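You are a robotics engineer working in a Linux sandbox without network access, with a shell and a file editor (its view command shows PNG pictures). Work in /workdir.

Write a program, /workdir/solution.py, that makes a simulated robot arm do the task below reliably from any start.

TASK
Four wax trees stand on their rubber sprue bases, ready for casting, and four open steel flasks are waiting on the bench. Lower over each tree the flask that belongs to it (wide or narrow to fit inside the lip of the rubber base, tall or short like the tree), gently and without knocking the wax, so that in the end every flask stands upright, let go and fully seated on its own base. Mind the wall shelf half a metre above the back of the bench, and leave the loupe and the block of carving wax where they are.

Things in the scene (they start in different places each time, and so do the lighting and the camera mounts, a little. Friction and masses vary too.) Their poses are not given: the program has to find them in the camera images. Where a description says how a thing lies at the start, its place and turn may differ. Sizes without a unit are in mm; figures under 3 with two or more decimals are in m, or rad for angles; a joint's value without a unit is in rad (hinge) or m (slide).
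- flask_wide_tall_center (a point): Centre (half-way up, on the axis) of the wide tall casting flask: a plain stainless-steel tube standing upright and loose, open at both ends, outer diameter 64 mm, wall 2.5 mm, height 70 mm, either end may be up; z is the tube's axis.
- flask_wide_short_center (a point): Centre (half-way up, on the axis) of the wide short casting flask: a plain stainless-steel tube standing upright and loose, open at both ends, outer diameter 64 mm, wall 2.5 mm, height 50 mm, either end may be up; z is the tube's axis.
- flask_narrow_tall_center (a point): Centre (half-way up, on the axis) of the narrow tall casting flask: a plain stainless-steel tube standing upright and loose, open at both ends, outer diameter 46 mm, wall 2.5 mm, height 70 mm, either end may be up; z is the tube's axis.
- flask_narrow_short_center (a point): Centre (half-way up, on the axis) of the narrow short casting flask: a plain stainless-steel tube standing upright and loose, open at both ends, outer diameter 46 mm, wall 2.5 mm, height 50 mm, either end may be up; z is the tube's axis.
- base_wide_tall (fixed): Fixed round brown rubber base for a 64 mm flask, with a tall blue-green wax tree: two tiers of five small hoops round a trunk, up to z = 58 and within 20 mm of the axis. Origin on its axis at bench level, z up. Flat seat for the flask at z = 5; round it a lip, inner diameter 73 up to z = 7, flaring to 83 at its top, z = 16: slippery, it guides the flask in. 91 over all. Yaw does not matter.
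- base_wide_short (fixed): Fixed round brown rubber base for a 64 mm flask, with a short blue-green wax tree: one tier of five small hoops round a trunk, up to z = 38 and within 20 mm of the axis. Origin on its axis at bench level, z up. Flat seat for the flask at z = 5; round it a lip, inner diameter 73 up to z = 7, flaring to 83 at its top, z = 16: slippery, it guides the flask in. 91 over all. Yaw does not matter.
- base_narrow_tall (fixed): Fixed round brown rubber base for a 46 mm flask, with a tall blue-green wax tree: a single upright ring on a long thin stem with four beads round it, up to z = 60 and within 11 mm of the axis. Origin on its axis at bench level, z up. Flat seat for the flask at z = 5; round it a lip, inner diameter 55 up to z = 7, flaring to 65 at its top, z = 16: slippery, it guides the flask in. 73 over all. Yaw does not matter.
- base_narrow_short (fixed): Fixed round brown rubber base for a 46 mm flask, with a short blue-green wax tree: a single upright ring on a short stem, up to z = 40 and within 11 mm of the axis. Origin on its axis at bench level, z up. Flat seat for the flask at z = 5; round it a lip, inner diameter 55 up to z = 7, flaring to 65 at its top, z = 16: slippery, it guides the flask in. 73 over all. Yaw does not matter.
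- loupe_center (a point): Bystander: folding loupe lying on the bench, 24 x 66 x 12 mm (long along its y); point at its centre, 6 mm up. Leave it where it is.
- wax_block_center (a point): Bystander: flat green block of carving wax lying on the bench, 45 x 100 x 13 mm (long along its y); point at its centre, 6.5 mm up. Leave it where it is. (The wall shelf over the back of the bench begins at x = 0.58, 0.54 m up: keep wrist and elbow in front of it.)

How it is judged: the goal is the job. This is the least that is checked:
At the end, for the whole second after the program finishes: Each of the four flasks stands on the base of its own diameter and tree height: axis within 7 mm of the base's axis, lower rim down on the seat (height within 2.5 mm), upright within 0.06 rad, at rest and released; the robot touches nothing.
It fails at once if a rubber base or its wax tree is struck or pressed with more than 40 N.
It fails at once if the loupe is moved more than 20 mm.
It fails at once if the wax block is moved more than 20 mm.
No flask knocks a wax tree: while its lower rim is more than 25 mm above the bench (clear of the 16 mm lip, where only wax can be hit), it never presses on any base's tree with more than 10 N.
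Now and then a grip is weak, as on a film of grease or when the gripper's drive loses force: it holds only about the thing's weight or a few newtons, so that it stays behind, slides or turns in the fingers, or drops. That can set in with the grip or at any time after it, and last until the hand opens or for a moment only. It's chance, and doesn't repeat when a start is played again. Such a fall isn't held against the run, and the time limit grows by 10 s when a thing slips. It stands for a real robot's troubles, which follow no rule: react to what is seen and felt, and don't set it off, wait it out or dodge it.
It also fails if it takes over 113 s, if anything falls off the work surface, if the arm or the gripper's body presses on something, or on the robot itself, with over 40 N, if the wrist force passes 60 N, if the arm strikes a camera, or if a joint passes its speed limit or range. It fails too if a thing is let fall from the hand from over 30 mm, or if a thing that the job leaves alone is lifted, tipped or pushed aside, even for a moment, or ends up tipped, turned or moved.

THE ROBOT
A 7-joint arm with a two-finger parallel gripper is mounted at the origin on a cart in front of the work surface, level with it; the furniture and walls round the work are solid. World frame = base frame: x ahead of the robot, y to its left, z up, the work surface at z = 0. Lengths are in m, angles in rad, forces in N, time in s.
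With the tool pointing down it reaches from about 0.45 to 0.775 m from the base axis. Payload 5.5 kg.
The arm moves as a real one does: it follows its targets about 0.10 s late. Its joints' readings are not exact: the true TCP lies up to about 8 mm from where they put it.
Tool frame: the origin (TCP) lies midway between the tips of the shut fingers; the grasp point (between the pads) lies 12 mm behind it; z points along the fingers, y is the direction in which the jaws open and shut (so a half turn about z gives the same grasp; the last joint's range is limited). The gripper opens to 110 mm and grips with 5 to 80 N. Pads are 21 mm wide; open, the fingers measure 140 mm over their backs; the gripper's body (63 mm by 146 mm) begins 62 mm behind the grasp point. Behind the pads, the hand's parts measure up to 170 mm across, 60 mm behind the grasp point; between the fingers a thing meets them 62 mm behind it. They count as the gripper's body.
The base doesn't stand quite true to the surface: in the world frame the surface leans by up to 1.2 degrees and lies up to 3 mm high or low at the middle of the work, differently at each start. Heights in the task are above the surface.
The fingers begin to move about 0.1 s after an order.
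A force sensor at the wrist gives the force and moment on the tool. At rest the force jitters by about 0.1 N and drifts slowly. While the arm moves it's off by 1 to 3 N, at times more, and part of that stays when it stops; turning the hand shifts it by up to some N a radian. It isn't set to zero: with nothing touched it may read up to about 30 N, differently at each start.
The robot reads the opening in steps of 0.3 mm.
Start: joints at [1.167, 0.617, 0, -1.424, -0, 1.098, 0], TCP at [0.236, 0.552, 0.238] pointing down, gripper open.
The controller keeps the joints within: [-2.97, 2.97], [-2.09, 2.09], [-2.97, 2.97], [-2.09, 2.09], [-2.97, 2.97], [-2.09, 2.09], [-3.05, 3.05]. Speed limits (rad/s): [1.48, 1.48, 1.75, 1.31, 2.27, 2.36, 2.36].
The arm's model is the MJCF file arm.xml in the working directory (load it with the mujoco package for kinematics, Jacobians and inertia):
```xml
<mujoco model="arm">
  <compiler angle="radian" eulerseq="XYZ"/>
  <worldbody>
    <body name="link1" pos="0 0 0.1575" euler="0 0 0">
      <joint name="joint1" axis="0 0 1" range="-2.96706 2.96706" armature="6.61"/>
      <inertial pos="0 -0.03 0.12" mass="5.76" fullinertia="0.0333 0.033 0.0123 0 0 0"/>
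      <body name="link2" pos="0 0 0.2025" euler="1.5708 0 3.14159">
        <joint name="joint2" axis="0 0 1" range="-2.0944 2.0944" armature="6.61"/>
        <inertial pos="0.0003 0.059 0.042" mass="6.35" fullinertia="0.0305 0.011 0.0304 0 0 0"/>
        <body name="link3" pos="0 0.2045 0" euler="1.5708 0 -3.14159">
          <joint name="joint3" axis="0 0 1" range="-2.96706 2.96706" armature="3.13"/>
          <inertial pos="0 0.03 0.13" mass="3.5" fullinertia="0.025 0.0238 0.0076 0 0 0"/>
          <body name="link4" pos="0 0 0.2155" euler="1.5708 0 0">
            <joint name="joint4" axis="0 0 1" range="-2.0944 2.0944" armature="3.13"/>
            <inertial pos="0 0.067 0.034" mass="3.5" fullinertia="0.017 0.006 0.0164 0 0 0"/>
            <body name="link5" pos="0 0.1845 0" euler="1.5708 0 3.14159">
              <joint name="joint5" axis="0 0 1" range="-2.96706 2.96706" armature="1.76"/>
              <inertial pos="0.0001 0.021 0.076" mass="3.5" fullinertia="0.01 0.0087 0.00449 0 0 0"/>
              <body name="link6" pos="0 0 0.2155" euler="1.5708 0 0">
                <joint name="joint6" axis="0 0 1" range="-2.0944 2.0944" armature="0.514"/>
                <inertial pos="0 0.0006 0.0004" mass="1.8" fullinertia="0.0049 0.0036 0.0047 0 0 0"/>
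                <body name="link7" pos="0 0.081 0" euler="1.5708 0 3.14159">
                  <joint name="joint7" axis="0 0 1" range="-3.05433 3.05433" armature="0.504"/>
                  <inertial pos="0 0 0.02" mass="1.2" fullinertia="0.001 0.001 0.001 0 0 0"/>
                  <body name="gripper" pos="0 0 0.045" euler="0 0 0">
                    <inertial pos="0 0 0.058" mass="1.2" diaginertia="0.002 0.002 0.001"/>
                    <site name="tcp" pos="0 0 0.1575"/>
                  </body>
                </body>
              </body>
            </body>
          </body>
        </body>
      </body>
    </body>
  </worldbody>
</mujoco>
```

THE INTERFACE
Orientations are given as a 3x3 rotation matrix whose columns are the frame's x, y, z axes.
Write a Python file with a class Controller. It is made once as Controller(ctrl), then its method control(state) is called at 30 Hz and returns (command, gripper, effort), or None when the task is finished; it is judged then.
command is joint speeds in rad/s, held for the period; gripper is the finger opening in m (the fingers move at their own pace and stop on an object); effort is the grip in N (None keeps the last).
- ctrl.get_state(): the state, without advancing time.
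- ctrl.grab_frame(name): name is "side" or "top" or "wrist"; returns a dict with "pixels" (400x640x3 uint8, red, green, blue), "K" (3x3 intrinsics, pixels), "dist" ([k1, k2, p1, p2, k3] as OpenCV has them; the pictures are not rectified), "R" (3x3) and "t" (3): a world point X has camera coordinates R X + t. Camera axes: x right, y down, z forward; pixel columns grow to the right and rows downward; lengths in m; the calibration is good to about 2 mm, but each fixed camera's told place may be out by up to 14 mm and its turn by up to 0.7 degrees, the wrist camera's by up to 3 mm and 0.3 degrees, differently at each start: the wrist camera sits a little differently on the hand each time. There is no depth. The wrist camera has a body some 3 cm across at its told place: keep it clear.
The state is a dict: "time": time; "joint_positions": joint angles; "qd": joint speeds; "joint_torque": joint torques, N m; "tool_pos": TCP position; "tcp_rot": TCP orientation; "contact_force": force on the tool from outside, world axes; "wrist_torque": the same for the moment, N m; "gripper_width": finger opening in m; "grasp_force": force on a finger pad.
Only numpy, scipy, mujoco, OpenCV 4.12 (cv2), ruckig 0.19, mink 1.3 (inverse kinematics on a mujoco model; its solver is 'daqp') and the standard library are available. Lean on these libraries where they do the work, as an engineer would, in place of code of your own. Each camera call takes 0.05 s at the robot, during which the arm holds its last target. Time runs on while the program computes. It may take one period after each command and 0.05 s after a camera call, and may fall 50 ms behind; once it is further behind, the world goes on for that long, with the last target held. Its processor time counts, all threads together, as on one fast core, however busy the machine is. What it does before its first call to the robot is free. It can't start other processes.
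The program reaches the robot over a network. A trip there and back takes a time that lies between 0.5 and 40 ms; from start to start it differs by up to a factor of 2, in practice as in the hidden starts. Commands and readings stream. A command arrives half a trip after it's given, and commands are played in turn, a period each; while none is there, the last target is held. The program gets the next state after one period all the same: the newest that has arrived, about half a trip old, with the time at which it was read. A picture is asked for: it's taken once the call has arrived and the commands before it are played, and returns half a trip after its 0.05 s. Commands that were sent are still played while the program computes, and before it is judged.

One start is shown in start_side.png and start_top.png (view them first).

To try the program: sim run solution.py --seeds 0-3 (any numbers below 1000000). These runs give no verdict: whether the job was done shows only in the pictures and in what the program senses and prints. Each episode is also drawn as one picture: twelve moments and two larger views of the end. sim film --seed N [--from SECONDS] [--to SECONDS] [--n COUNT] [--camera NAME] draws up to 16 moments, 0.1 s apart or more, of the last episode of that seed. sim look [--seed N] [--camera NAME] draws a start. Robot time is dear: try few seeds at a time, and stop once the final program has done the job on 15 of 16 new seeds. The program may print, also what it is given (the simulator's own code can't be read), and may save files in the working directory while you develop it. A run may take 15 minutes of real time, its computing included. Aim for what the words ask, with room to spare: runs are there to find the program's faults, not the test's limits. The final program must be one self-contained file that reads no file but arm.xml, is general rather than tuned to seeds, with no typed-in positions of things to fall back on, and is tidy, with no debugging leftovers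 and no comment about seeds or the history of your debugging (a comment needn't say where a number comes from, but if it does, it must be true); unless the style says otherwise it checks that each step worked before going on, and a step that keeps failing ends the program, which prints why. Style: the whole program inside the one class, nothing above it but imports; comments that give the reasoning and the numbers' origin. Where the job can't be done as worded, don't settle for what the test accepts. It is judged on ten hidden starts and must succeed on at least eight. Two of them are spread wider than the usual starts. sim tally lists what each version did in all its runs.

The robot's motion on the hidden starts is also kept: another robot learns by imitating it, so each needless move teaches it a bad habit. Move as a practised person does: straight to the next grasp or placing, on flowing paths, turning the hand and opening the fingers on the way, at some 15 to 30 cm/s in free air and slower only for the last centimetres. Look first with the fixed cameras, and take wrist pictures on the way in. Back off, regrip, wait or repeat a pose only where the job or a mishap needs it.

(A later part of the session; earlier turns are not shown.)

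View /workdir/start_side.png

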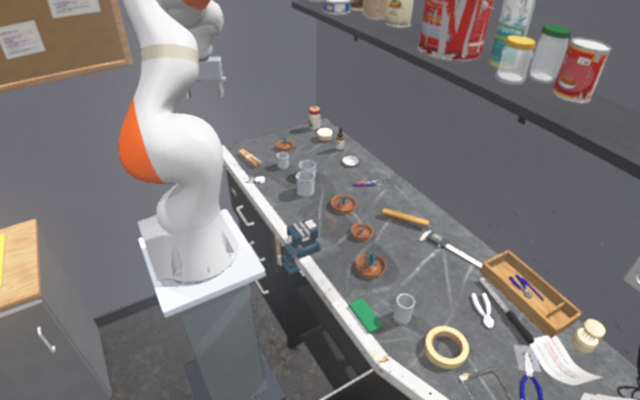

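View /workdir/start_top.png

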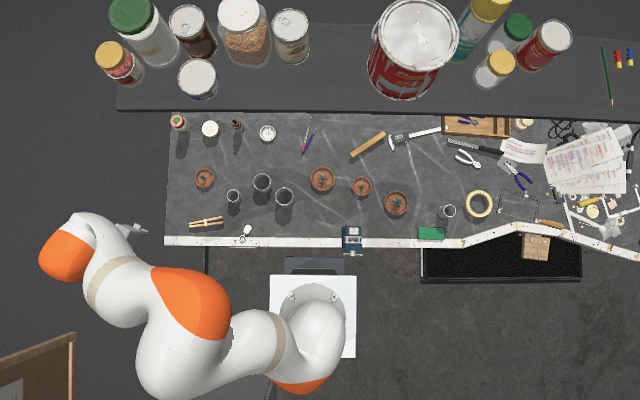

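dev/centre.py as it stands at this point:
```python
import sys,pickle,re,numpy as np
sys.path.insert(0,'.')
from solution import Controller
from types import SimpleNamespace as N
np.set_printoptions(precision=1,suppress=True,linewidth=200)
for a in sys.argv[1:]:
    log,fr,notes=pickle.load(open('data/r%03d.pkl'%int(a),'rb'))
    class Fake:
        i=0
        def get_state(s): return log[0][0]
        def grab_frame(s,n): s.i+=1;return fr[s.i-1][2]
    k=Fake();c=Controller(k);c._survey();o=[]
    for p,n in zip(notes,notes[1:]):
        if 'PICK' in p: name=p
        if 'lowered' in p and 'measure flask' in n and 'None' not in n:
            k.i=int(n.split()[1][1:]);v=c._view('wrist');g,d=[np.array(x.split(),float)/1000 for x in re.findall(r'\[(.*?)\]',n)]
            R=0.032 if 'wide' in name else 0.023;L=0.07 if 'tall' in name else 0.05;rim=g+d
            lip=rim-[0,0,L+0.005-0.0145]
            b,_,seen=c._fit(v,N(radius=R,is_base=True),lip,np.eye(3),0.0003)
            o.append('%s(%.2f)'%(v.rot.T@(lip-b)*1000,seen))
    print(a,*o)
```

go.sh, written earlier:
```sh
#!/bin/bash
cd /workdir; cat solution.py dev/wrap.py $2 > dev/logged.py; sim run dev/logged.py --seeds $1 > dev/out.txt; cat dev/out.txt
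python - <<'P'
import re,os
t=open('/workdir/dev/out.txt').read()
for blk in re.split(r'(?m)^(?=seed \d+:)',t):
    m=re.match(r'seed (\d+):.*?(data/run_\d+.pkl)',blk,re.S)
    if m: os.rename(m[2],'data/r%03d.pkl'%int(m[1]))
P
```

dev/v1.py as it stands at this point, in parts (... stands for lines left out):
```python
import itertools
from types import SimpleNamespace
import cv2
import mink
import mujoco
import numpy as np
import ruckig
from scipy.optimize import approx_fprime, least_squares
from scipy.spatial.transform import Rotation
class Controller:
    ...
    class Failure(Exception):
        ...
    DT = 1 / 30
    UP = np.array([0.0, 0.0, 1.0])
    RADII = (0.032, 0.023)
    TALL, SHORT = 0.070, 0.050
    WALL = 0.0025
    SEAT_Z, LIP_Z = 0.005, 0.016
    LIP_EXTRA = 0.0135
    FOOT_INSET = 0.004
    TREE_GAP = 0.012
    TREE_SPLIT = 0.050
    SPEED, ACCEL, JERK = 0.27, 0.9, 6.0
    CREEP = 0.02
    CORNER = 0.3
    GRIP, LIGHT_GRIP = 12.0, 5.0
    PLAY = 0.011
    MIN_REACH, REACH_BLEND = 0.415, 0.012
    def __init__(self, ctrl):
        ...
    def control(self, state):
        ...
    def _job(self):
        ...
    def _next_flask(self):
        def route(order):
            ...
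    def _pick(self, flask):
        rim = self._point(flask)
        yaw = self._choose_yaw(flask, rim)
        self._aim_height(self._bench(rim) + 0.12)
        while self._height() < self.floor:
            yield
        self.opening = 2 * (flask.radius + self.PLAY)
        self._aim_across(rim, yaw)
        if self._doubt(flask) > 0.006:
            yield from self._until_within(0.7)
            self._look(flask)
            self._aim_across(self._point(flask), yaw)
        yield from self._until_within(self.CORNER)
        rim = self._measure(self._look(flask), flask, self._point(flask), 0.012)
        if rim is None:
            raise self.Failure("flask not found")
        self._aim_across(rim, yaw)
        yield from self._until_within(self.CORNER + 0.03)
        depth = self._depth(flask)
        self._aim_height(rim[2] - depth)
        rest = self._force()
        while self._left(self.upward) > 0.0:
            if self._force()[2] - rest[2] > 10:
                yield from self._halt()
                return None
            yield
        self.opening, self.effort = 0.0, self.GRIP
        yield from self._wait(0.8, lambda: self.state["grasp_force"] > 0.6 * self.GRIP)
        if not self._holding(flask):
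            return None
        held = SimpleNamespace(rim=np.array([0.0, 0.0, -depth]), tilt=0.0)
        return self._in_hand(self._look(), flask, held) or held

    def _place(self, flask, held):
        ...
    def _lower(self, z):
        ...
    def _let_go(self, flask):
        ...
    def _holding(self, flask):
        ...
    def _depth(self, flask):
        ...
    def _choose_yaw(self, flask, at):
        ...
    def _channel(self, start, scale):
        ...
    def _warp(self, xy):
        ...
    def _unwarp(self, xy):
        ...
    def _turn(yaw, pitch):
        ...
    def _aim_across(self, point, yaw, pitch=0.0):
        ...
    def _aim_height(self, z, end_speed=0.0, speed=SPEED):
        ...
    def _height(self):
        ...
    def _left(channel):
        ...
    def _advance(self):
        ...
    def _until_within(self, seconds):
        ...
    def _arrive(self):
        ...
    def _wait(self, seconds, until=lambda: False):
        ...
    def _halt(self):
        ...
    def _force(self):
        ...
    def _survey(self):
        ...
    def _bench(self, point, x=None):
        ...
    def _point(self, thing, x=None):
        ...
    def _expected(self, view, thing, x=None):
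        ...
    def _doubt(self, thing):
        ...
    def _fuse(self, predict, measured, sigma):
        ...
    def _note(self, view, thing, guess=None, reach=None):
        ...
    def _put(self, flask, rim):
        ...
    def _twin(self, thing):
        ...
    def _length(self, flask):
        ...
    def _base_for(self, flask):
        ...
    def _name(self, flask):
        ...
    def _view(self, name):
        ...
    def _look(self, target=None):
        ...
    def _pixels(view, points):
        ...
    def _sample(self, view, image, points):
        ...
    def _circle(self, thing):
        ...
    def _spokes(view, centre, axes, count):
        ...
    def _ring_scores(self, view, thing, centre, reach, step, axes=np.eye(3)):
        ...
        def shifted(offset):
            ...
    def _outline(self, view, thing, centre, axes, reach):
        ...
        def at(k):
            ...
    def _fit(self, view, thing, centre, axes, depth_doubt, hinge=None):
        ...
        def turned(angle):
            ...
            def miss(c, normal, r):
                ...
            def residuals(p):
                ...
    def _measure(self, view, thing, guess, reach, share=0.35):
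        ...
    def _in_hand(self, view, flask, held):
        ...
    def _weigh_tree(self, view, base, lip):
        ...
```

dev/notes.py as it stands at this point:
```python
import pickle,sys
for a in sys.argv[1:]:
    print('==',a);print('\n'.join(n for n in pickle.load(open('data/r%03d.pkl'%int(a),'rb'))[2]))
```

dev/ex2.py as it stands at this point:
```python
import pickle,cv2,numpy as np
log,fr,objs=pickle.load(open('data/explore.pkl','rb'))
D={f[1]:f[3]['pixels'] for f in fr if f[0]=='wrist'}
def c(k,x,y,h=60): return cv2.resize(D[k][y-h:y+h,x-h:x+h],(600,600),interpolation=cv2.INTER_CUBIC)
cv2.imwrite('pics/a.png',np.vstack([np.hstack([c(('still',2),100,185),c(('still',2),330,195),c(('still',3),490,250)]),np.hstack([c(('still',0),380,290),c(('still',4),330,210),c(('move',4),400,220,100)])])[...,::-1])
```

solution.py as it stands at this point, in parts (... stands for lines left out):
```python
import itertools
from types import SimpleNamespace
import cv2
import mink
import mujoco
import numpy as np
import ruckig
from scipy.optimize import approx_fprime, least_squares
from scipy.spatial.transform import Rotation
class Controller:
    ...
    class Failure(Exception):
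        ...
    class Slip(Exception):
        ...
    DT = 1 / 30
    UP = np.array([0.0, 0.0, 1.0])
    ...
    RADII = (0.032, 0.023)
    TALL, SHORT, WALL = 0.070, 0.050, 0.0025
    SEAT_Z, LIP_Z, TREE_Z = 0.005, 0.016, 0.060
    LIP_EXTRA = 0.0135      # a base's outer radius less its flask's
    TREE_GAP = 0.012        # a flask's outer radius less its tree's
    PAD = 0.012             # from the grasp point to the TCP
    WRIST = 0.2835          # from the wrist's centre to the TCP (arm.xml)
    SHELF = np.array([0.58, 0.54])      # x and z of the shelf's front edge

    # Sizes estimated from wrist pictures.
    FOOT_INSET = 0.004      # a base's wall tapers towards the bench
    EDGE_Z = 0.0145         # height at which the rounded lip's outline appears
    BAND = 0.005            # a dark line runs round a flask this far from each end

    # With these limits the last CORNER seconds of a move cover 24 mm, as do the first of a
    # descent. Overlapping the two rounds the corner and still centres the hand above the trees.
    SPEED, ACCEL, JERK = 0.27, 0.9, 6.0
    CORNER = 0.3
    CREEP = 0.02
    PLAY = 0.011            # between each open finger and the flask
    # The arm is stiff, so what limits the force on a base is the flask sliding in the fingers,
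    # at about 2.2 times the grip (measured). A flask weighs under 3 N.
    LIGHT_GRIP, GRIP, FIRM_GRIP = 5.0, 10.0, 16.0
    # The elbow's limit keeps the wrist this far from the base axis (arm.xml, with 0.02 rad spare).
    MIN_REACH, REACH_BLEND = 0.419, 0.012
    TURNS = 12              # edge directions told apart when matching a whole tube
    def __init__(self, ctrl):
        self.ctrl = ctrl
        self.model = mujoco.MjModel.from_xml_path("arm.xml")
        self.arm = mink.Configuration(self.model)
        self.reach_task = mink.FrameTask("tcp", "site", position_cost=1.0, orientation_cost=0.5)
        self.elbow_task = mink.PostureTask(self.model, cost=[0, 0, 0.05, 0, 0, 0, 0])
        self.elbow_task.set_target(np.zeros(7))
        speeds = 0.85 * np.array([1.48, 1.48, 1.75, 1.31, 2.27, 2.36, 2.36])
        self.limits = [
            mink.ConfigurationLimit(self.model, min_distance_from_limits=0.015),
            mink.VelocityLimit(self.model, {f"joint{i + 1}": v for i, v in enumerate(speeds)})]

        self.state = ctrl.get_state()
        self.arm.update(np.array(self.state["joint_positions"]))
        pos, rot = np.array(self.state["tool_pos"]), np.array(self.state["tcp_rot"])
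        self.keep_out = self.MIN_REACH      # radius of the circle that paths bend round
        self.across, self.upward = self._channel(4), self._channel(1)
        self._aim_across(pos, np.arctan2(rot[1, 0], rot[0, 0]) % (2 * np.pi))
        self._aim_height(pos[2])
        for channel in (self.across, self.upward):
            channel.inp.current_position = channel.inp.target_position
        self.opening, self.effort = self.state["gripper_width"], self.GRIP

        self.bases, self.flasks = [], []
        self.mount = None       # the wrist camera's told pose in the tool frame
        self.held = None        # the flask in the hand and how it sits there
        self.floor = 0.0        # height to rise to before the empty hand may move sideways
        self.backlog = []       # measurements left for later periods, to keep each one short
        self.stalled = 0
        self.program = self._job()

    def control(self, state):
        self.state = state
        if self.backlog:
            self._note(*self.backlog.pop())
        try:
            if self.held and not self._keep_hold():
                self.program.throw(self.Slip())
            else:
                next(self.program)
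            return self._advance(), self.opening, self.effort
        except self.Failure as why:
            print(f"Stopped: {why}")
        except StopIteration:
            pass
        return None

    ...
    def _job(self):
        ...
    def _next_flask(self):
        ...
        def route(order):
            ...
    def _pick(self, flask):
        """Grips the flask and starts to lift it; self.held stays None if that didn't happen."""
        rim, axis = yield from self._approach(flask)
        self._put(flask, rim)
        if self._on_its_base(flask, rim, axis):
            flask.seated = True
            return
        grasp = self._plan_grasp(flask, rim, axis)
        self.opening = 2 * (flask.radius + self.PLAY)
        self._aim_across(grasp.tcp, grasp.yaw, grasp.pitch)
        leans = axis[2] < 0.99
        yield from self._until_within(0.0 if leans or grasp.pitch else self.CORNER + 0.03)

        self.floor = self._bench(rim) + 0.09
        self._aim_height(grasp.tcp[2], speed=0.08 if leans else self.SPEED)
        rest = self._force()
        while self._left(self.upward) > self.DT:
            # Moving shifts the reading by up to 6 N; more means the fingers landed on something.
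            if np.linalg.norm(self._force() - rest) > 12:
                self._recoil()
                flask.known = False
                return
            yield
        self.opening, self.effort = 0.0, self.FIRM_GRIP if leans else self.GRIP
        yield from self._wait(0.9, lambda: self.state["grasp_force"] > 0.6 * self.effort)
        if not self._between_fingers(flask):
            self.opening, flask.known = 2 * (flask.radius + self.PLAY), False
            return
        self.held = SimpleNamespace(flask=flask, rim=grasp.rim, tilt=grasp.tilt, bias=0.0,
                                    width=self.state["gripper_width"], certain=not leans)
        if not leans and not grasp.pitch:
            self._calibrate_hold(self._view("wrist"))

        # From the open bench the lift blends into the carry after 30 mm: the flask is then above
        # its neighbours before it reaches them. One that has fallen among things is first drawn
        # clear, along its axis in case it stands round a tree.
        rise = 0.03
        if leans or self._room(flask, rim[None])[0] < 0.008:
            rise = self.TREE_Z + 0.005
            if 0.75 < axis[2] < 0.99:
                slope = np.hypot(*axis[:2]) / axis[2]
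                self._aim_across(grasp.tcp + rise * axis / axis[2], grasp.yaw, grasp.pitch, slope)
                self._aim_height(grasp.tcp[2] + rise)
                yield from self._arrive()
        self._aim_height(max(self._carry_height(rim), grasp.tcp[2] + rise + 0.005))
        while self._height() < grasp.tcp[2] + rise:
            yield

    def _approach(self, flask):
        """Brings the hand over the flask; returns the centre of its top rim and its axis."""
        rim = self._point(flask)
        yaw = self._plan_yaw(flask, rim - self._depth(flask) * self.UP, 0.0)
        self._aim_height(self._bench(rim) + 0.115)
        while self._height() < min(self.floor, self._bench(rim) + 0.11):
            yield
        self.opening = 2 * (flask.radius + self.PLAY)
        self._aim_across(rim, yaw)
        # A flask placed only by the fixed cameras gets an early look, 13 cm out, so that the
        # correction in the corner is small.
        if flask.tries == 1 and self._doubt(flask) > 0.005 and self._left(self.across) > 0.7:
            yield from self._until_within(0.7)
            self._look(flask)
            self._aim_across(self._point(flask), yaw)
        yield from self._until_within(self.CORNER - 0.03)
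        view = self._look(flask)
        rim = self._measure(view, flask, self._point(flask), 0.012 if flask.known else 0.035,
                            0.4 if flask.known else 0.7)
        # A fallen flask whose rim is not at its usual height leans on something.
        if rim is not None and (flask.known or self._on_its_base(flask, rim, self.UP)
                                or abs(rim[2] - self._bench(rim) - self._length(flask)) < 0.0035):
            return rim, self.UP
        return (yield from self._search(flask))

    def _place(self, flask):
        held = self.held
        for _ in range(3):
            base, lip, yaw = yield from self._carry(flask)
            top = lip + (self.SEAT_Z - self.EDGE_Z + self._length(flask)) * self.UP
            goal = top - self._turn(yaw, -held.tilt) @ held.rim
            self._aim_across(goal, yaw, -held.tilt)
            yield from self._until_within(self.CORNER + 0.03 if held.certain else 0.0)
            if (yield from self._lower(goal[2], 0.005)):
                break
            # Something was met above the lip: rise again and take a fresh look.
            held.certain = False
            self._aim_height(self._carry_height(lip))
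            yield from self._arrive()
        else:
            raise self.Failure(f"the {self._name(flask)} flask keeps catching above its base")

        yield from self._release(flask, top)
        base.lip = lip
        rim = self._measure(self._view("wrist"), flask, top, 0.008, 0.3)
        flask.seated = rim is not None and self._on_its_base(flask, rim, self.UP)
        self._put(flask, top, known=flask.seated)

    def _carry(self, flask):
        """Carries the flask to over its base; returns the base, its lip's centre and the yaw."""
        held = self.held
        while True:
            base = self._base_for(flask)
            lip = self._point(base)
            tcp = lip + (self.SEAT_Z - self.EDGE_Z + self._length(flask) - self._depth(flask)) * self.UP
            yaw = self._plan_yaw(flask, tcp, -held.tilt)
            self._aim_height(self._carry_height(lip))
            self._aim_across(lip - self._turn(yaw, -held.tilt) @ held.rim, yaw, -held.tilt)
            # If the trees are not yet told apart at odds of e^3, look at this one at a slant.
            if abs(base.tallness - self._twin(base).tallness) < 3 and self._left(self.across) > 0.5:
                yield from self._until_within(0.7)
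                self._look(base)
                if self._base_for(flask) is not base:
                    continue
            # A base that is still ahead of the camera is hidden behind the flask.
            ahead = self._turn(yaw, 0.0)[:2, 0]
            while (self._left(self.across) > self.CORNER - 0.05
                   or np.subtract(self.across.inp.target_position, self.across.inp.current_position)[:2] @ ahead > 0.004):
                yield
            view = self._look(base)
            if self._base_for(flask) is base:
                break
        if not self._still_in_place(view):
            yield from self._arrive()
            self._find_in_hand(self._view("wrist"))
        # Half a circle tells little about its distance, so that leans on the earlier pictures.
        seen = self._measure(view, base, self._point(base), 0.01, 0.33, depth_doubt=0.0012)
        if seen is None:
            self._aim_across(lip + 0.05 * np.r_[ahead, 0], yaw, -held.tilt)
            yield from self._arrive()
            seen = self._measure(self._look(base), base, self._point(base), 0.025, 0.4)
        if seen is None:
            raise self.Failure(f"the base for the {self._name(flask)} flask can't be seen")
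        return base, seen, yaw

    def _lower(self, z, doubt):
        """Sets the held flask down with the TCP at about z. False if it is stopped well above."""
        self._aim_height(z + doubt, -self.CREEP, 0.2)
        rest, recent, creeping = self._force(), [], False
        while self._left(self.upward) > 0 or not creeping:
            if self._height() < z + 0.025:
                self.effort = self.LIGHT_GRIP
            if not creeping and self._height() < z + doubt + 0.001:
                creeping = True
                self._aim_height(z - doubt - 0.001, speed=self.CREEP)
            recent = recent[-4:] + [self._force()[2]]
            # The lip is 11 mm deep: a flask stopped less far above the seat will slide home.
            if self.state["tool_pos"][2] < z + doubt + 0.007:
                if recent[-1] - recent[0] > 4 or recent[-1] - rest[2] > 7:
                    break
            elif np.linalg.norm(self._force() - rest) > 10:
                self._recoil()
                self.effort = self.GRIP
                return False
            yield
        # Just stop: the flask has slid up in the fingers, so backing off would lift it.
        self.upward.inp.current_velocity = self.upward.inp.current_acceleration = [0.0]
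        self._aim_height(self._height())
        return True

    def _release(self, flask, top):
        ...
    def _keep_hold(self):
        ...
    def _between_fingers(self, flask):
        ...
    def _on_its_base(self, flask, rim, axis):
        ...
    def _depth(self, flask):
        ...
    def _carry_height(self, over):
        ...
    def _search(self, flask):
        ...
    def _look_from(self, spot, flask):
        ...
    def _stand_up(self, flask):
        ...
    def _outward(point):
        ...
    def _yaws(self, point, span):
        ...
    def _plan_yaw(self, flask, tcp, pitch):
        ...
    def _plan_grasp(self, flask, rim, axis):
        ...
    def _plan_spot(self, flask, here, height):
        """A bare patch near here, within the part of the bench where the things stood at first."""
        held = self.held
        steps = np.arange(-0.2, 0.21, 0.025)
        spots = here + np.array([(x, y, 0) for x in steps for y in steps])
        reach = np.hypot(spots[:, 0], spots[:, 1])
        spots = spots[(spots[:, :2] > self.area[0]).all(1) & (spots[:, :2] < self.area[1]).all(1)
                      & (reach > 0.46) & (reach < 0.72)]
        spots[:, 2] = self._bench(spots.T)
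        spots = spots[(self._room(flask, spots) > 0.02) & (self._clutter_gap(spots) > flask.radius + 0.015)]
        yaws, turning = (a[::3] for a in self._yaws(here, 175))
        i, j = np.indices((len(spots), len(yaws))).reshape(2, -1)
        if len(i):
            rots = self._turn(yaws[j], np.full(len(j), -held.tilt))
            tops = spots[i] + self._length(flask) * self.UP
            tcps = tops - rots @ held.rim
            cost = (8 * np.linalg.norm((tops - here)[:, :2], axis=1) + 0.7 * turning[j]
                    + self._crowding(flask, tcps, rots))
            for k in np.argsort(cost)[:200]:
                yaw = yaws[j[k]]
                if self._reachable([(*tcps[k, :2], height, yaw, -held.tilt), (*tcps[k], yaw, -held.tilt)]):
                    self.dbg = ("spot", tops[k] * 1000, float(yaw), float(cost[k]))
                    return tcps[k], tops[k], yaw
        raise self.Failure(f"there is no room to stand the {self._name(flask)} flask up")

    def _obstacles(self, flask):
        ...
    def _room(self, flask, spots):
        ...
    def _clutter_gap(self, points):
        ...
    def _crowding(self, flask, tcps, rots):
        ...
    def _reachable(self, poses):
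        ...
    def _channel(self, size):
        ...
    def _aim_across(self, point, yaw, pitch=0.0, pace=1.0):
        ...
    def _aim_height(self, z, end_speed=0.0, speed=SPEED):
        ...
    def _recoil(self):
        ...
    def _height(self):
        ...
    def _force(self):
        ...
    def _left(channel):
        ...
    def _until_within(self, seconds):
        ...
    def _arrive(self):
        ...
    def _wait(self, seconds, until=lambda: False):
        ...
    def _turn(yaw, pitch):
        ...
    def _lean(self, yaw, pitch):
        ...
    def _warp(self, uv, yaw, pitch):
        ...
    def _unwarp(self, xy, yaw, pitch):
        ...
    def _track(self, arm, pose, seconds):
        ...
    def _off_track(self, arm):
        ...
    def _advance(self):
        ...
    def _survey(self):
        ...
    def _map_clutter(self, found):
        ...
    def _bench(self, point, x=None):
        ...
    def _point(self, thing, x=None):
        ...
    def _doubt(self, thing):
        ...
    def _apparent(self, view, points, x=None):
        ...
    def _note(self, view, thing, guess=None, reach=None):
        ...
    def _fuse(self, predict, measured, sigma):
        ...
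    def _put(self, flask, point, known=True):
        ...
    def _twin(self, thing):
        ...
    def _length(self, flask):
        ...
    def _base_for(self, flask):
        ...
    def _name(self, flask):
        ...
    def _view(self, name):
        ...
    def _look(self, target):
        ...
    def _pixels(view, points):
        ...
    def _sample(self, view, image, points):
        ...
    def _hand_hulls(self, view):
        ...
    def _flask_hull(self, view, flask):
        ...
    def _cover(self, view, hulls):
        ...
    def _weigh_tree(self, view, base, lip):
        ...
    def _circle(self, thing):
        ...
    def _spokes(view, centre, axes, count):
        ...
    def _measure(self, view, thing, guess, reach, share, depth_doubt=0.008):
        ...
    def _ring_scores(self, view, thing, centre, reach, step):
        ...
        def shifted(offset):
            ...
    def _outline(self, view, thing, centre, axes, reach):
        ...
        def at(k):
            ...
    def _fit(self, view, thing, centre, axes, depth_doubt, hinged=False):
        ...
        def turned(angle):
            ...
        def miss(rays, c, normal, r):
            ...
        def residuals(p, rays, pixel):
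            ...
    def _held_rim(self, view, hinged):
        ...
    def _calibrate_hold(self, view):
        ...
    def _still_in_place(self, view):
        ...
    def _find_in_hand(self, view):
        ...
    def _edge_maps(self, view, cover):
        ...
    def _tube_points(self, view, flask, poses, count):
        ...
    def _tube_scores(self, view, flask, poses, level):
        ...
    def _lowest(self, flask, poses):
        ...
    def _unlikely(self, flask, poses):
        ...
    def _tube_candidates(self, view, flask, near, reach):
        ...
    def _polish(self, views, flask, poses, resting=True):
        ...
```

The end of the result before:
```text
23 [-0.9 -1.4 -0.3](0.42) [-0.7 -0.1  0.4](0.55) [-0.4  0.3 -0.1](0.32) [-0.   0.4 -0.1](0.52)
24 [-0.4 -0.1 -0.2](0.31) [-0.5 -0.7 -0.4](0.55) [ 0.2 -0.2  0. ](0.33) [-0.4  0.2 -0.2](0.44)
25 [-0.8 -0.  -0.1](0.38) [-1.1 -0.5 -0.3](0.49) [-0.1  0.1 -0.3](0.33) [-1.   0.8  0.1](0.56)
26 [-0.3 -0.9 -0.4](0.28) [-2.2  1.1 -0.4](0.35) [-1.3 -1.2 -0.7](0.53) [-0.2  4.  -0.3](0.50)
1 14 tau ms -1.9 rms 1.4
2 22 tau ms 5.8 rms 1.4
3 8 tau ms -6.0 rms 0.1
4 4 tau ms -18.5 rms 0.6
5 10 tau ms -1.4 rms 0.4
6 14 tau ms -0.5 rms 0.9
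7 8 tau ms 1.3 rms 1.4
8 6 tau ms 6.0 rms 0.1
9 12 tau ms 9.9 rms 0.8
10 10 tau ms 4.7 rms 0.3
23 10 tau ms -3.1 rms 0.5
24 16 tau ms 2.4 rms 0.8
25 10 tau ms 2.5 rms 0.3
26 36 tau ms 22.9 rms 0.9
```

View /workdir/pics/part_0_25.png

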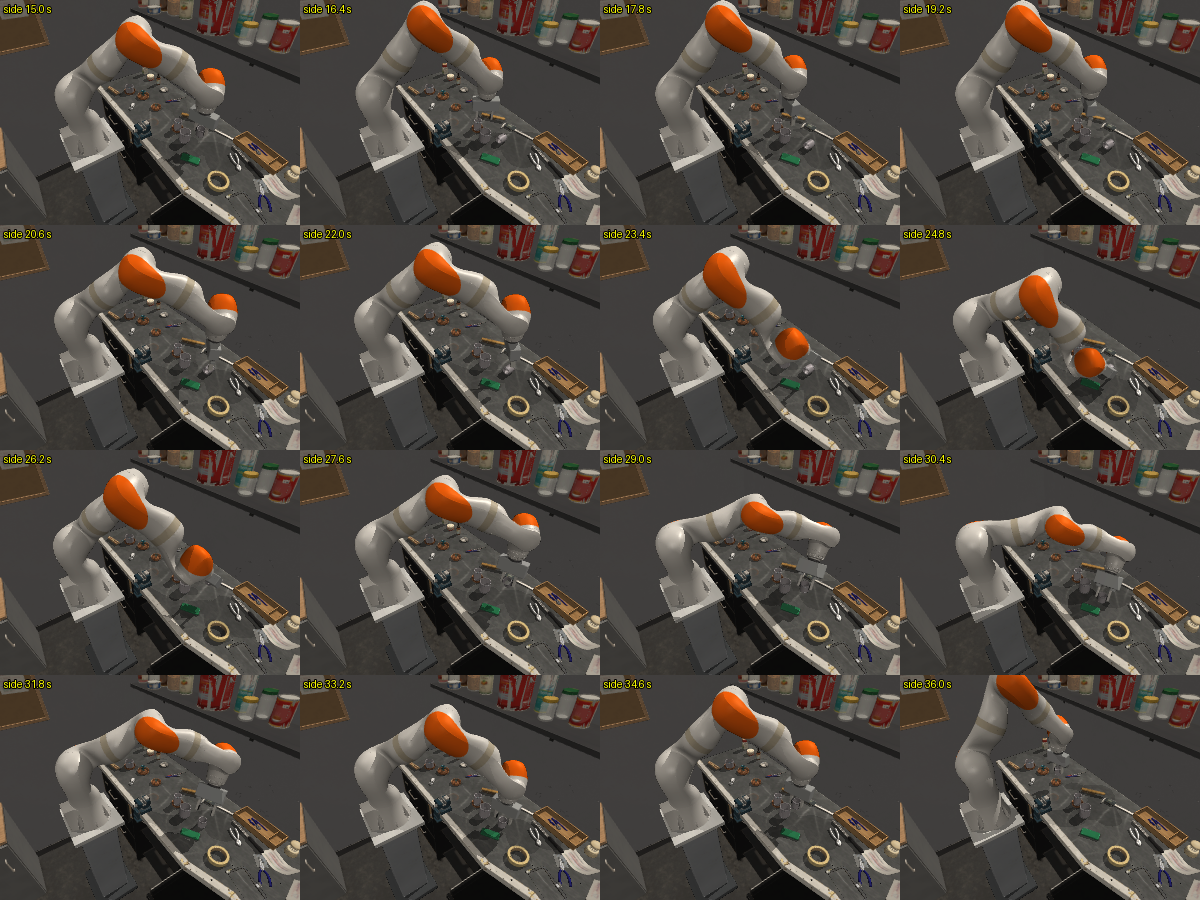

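```bash
cd /workdir; python - <<'E'
s=open('solution.py').read()
def rep(a,b,n=1):
    global s
    assert s.count(a)>=1,a
    s=s.replace(a,b)
rep('''    # With these limits the last CORNER seconds of a move cover 24 mm, as do the first of a
    # descent. Overlapping the two rounds the corner and still centres the hand above the trees.
    SPEED, ACCEL, JERK = 0.27, 0.9, 6.0
    CORNER = 0.3
''','''    # With these limits the last CORNER seconds of a move cover 30 mm, as do the first of a
    # descent. Overlapping the two rounds the corner and still centres the hand above the trees.
    SPEED, ACCEL, JERK = 0.27, 0.9, 6.0
    CORNER = 0.33
    # Pictures can be blurred and up to 23 ms older than their told pose (measured), so the one
    # that counts is taken this long before the move ends, where the corner is slowest.
    LOOK = 0.1
''')
rep("self.CORNER + 0.03","self.CORNER")
i=s.index("        yield from self._until_within(self.CORNER - 0.03)");j=s.index("    def _place")
s=s[:i]+'''        yield from self._until_within(self.CORNER)
        if flask.known:
            self._aim_height(self._bench(rim) + 0.09)
        yield from self._until_within(self.LOOK)
        rim = self._standing(self._look(flask), flask, 0.015)
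        if rim is None:
            flask.known = False
            self._aim_height(self._bench(self._point(flask)) + 0.125)
            yield from self._arrive()
            rim = self._standing(self._view("wrist"), flask, 0.1)
        if rim is None:
            return (yield from self._search(flask))
        return rim, self.UP

    def _standing(self, view, flask, reach):
        """The rim's centre, if the picture shows the flask upright near where it is expected."""
        rim = self._measure(view, flask, self._point(flask), reach, 0.4 if flask.known else 0.7)
        if rim is None or flask.known or self._on_its_base(flask, rim, self.UP):
            return rim
        # After a fall, a rim that is not at its usual height belongs to a flask that leans.
        level = abs(rim[2] - self._bench(rim) - self._length(flask)) < 0.0035
        twin = np.hypot(*(rim - self._point(self._twin(flask)))[:2]) < flask.radius
        return rim if level and not twin else None

'''+s[j:]
i=s.index("            # A base that is still ahead");j=s.index("            view = self._look(base)\n")
s=s[:i]+'''            yield from self._until_within(self.CORNER)
            # Until the picture has been seen, the flask may sink to 12 mm above the tall trees.
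            if held.certain and self.effort == self.GRIP:
                self._aim_height(self._carry_height(lip) - 0.025)
            yield from self._until_within(self.LOOK)
'''+s[j:]
rep('''        if not self._still_in_place(view):
            yield from self._arrive()
''','''        if not self._still_in_place(view):
            self._aim_height(self._carry_height(lip))
            yield from self._arrive()
''')
rep('''            self._aim_across(lip + 0.05 * np.r_[ahead, 0], yaw, -held.tilt)
''','''            self._aim_height(self._carry_height(lip))
            yield from self._arrive()
            self._aim_across(lip + 0.05 * self._turn(yaw, 0.0)[:, 0], yaw, -held.tilt)
''')
rep('''        rest = self._force()
''','''        rest = self.usual_force
''')
rep("rest, recent, creeping = self._force(), [], False","rest, recent, creeping = self.usual_force, [], False")
rep('''        self.state = state
        if self.backlog:''','''        self.state = state
        # The force sensor has no fixed zero, so contacts are judged against its last half second.
        self.usual_force = self.usual_force + 0.07 * (self._force() - self.usual_force)
        if self.backlog:''')
rep('''        self.opening, self.effort = self.state["gripper_width"], self.GRIP
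''','''        self.opening, self.effort = self.state["gripper_width"], self.GRIP
        self.usual_force = self._force()
''')
rep('''            cost = (8 * np.linalg.norm((tops - here)[:, :2], axis=1) + 0.7 * turning[j]
                    + self._crowding(flask, tcps, rots))''','''            stretch = np.linalg.norm((tcps - self.WRIST * rots[:, :, 2])[:, :2], axis=1)
            cost = (8 * np.linalg.norm((tops - here)[:, :2], axis=1) + 0.7 * turning[j]
                    + 20 * np.maximum(stretch - 0.68, 0) + self._crowding(flask, tcps, rots))''')
open('solution.py','w').write(s)
E
dev/go.sh 26,11,12,13 ; python dev/centre.py 26 11 12 13; python dev/notes.py 26 | grep -v "tree\|grasp"
cat > dev/plot.py <<'E'
import pickle,sys,numpy as np,cv2
log=pickle.load(open('data/r%03d.pkl'%int(sys.argv[1]),'rb'))[0]
T=np.array([l[0]['time'] for l in log]);P=np.array([l[0]['tool_pos'] for l in log]);V=np.linalg.norm(np.diff(P,axis=0),axis=1)/np.diff(T)
F=np.array([l[0]['contact_force'] for l in log]);F-=F[0]
im=np.full((1000,1800,3),255,'u1')
def pl(x,y,c):cv2.polylines(im,[np.int32(np.c_[x,y])],False,c,1,cv2.LINE_AA)
k=1780/T[-1]
for v in (0,.1,.2,.3):pl([0,1800],[250-v*700]*2,(200,200,200))
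pl(T[1:]*k,250-V*700,(255,0,0));pl(T*k,420-F[:,2]*10,(0,0,255));pl(T*k,420-np.hypot(F[:,0],F[:,1])*10,(0,150,0))
pl(900-P[:,1]*1500,850-P[:,2]*1500,(0,0,0));pl(900-P[:,1]*1500,1000-(P[:,0]-0.3)*500,(200,0,200))
cv2.imwrite('pics/a.png',im)
E
python dev/plot.py 11
```

View /workdir/pics/a.png

```text
seed 26: ran (31.12 s, 0.2 s of it while the program computed)
  peaks (forces smoothed over 0.04 s; joint_speed as a share of its limit): {'wrist_N': 9.98, 'joint_speed': 0.58}
  printed:
    16.8 retry wide tall
    data/run_176641.pkl [1, 1, 1, 1] [1, 2, 1, 1] shelf 131 stalls 0 [43 33  0 59  0 33 27]
seed 11: ran (26.72 s, 0.22 s of it while the program computed)
  peaks (forces smoothed over 0.04 s; joint_speed as a share of its limit): {'wrist_N': 9.99, 'joint_speed': 0.63}
  printed:
    data/run_306980.pkl [1, 1, 1, 1] [1, 1, 1, 1] shelf 133 stalls 0 [42 37  0 64  0 33 26]
seed 12: ran (30.63 s, 0.23 s of it while the program computed)
  peaks (forces smoothed over 0.04 s; joint_speed as a share of its limit): {'wrist_N': 9.12, 'joint_speed': 0.69}
  printed:
    data/run_274080.pkl [1, 1, 1, 1] [1, 1, 1, 1] shelf 120 stalls 0 [44 36  0 71  0 33 27]
seed 13: ran (23.21 s, 0.2 s of it while the program computed)
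  peaks (forces smoothed over 0.04 s; joint_speed as a share of its limit): {'wrist_N': 9.42, 'joint_speed': 0.76}
  printed:
    data/run_240539.pkl [1, 1, 1, 1] [1, 1, 1, 1] shelf 121 stalls 0 [43 42  0 78  0 33 27]
seed 11 drawn, picture: /workdir/pics/film_39_11.png
seed 12 drawn, picture: /workdir/pics/film_39_12.png
seed 13 drawn, picture: /workdir/pics/film_39_13.png
seed 26 drawn, picture: /workdir/pics/film_39_26.png
4 run
26 [-0.5 -1.2 -0.2](0.33) [-0.8  1.2 -0. ](0.40) [-0.9 -1.1 -0.2](0.54) [-0.8  1.4 -0.2](0.48)
11 [-1.3 -1.5 -0.1](0.54) [-0.   0.1 -0.3](0.27) [-0.6 -1.6 -0.2](0.33) [-0.7  0.3 -0.3](0.46)
12 [-0.1 -0.1 -0. ](0.58) [ 0.  -0.2 -0.1](0.33) [ 0.2  0.  -0.2](0.48) [-0.4  0.5 -0. ](0.36)
13 [-0.2 -0.6 -0.1](0.53) [-0.6 -0.5 -0.3](0.48) [-0.6 -0.8 -0.3](0.31) [-0.4 -0.5 -0.1](0.36)
== 26
  0.00 f2 PICK narrow short 1 [-4.   3.5  8.1 -3.3] [51.4 68.6 70.2 49.7]
  2.16 f3 measure flask 36 [454.5 173.1  48.3] [ 3.3 -3.5 -1.3]
  3.30 f4 measure flask 36 [457.7 169.7  47.1] [0.1 0.5 1.6]
  3.30 f4 in_hand [ -0.6   0.2 -28.8] -0.004 1.000
  4.85 f5 in_hand [ -0.7   0.1 -28.6] -0.006 1.000
  4.85 f5 measure base 24 [535.4 -41.1  15.1] [ 1.2 -2.6  0.4]
  6.07 f5 lowered True tcp-goal -1.3
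  6.23 f6 measure flask 36 [536.6 -43.6  56. ] [ 0.   0.1 -0.8]
  6.23 f6 PICK wide short 1 [-4.7  3.5  8.1 -3.3] [51.7 68.3 71.3 48.4]
  8.65 f7 measure flask 27 [ 433.6 -470.4   52.8] [ 0.3 -2.  -0.2]
  9.67 f8 measure flask 27 [ 433.9 -472.4   52.6] [0.4 0.4 1.9]
  9.67 f8 in_hand [ -0.7   0.3 -29.1] -0.011 0.802
 12.47 f9 in_hand [ -0.7   0.2 -29.2] -0.007 0.802
 12.47 f9 measure base 15 [511.5  79.5  14.5] [-1.1  2.4 -0.5]
 13.62 f9 lowered True tcp-goal -0.4
 13.82 f10 measure flask 27 [510.4  81.9  54.5] [-0.2 -0.2 -0.3]
 13.82 f10 PICK wide tall 1 [-4.7  3.5  8.1 -3.3] [51.6 68.5 70.8 48.9]
 15.38 f11 measure flask 30 [ 458.1 -104.3   68.9] [-0.2 -2.   0.1]
 16.26 f12 measure flask 30 [ 457.9 -106.4   69.1] [0.3 0.3 1.5]
 16.26 f12 in_hand [ -0.4   0.2 -33.5] -0.005 0.760
 16.84 f12 PICK wide tall 2 [-4.7  3.5  8.1 -3.3] [51.4 68.7 70.6 49. ]
 17.71 f13 measure flask 30 [ 458.1 -106.7   69. ] [-2.  13.5  0.6]
 18.95 f14 measure flask 30 [456.  -93.2  69.6] [0.  0.2 0.8]
 18.95 f14 in_hand [ -0.1   0.2 -32.9] -0.007 0.750
 20.20 f15 in_hand [ -0.1   0.2 -32.8] -0.008 0.771
 20.20 f15 measure base 18 [ 516.  -216.4   15.5] [-0.1 -1.3  0.5]
 21.25 f15 lowered True tcp-goal 0.3
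 21.45 f16 measure flask 30 [ 515.9 -217.8   76.5] [-0.   0.1  0.3]
 21.45 f16 PICK narrow tall 1 [-4.7  3.5  8.1 -3.3] [51.3 68.7 70.6 49.1]
 22.87 f17 measure flask 33 [ 475.7 -363.    71.6] [-0.6 -1.2 -1.1]
 23.75 f18 measure flask 33 [ 475.1 -364.2   70.6] [0.7 0.5 2.4]
 23.75 f18 in_hand [ -1.    0.3 -34.8] -0.011 0.990
 27.66 f19 in_hand [ -0.9   0.2 -34.6] -0.006 0.990
 27.66 f19 measure base 21 [518.7 486.1  13.1] [-1.9  2.  -0.6]
 28.81 f19 lowered True tcp-goal -0.3
 28.98 f20 measure flask 33 [516.8 488.1  73.1] [-0.3 -0.5 -0.4]
```

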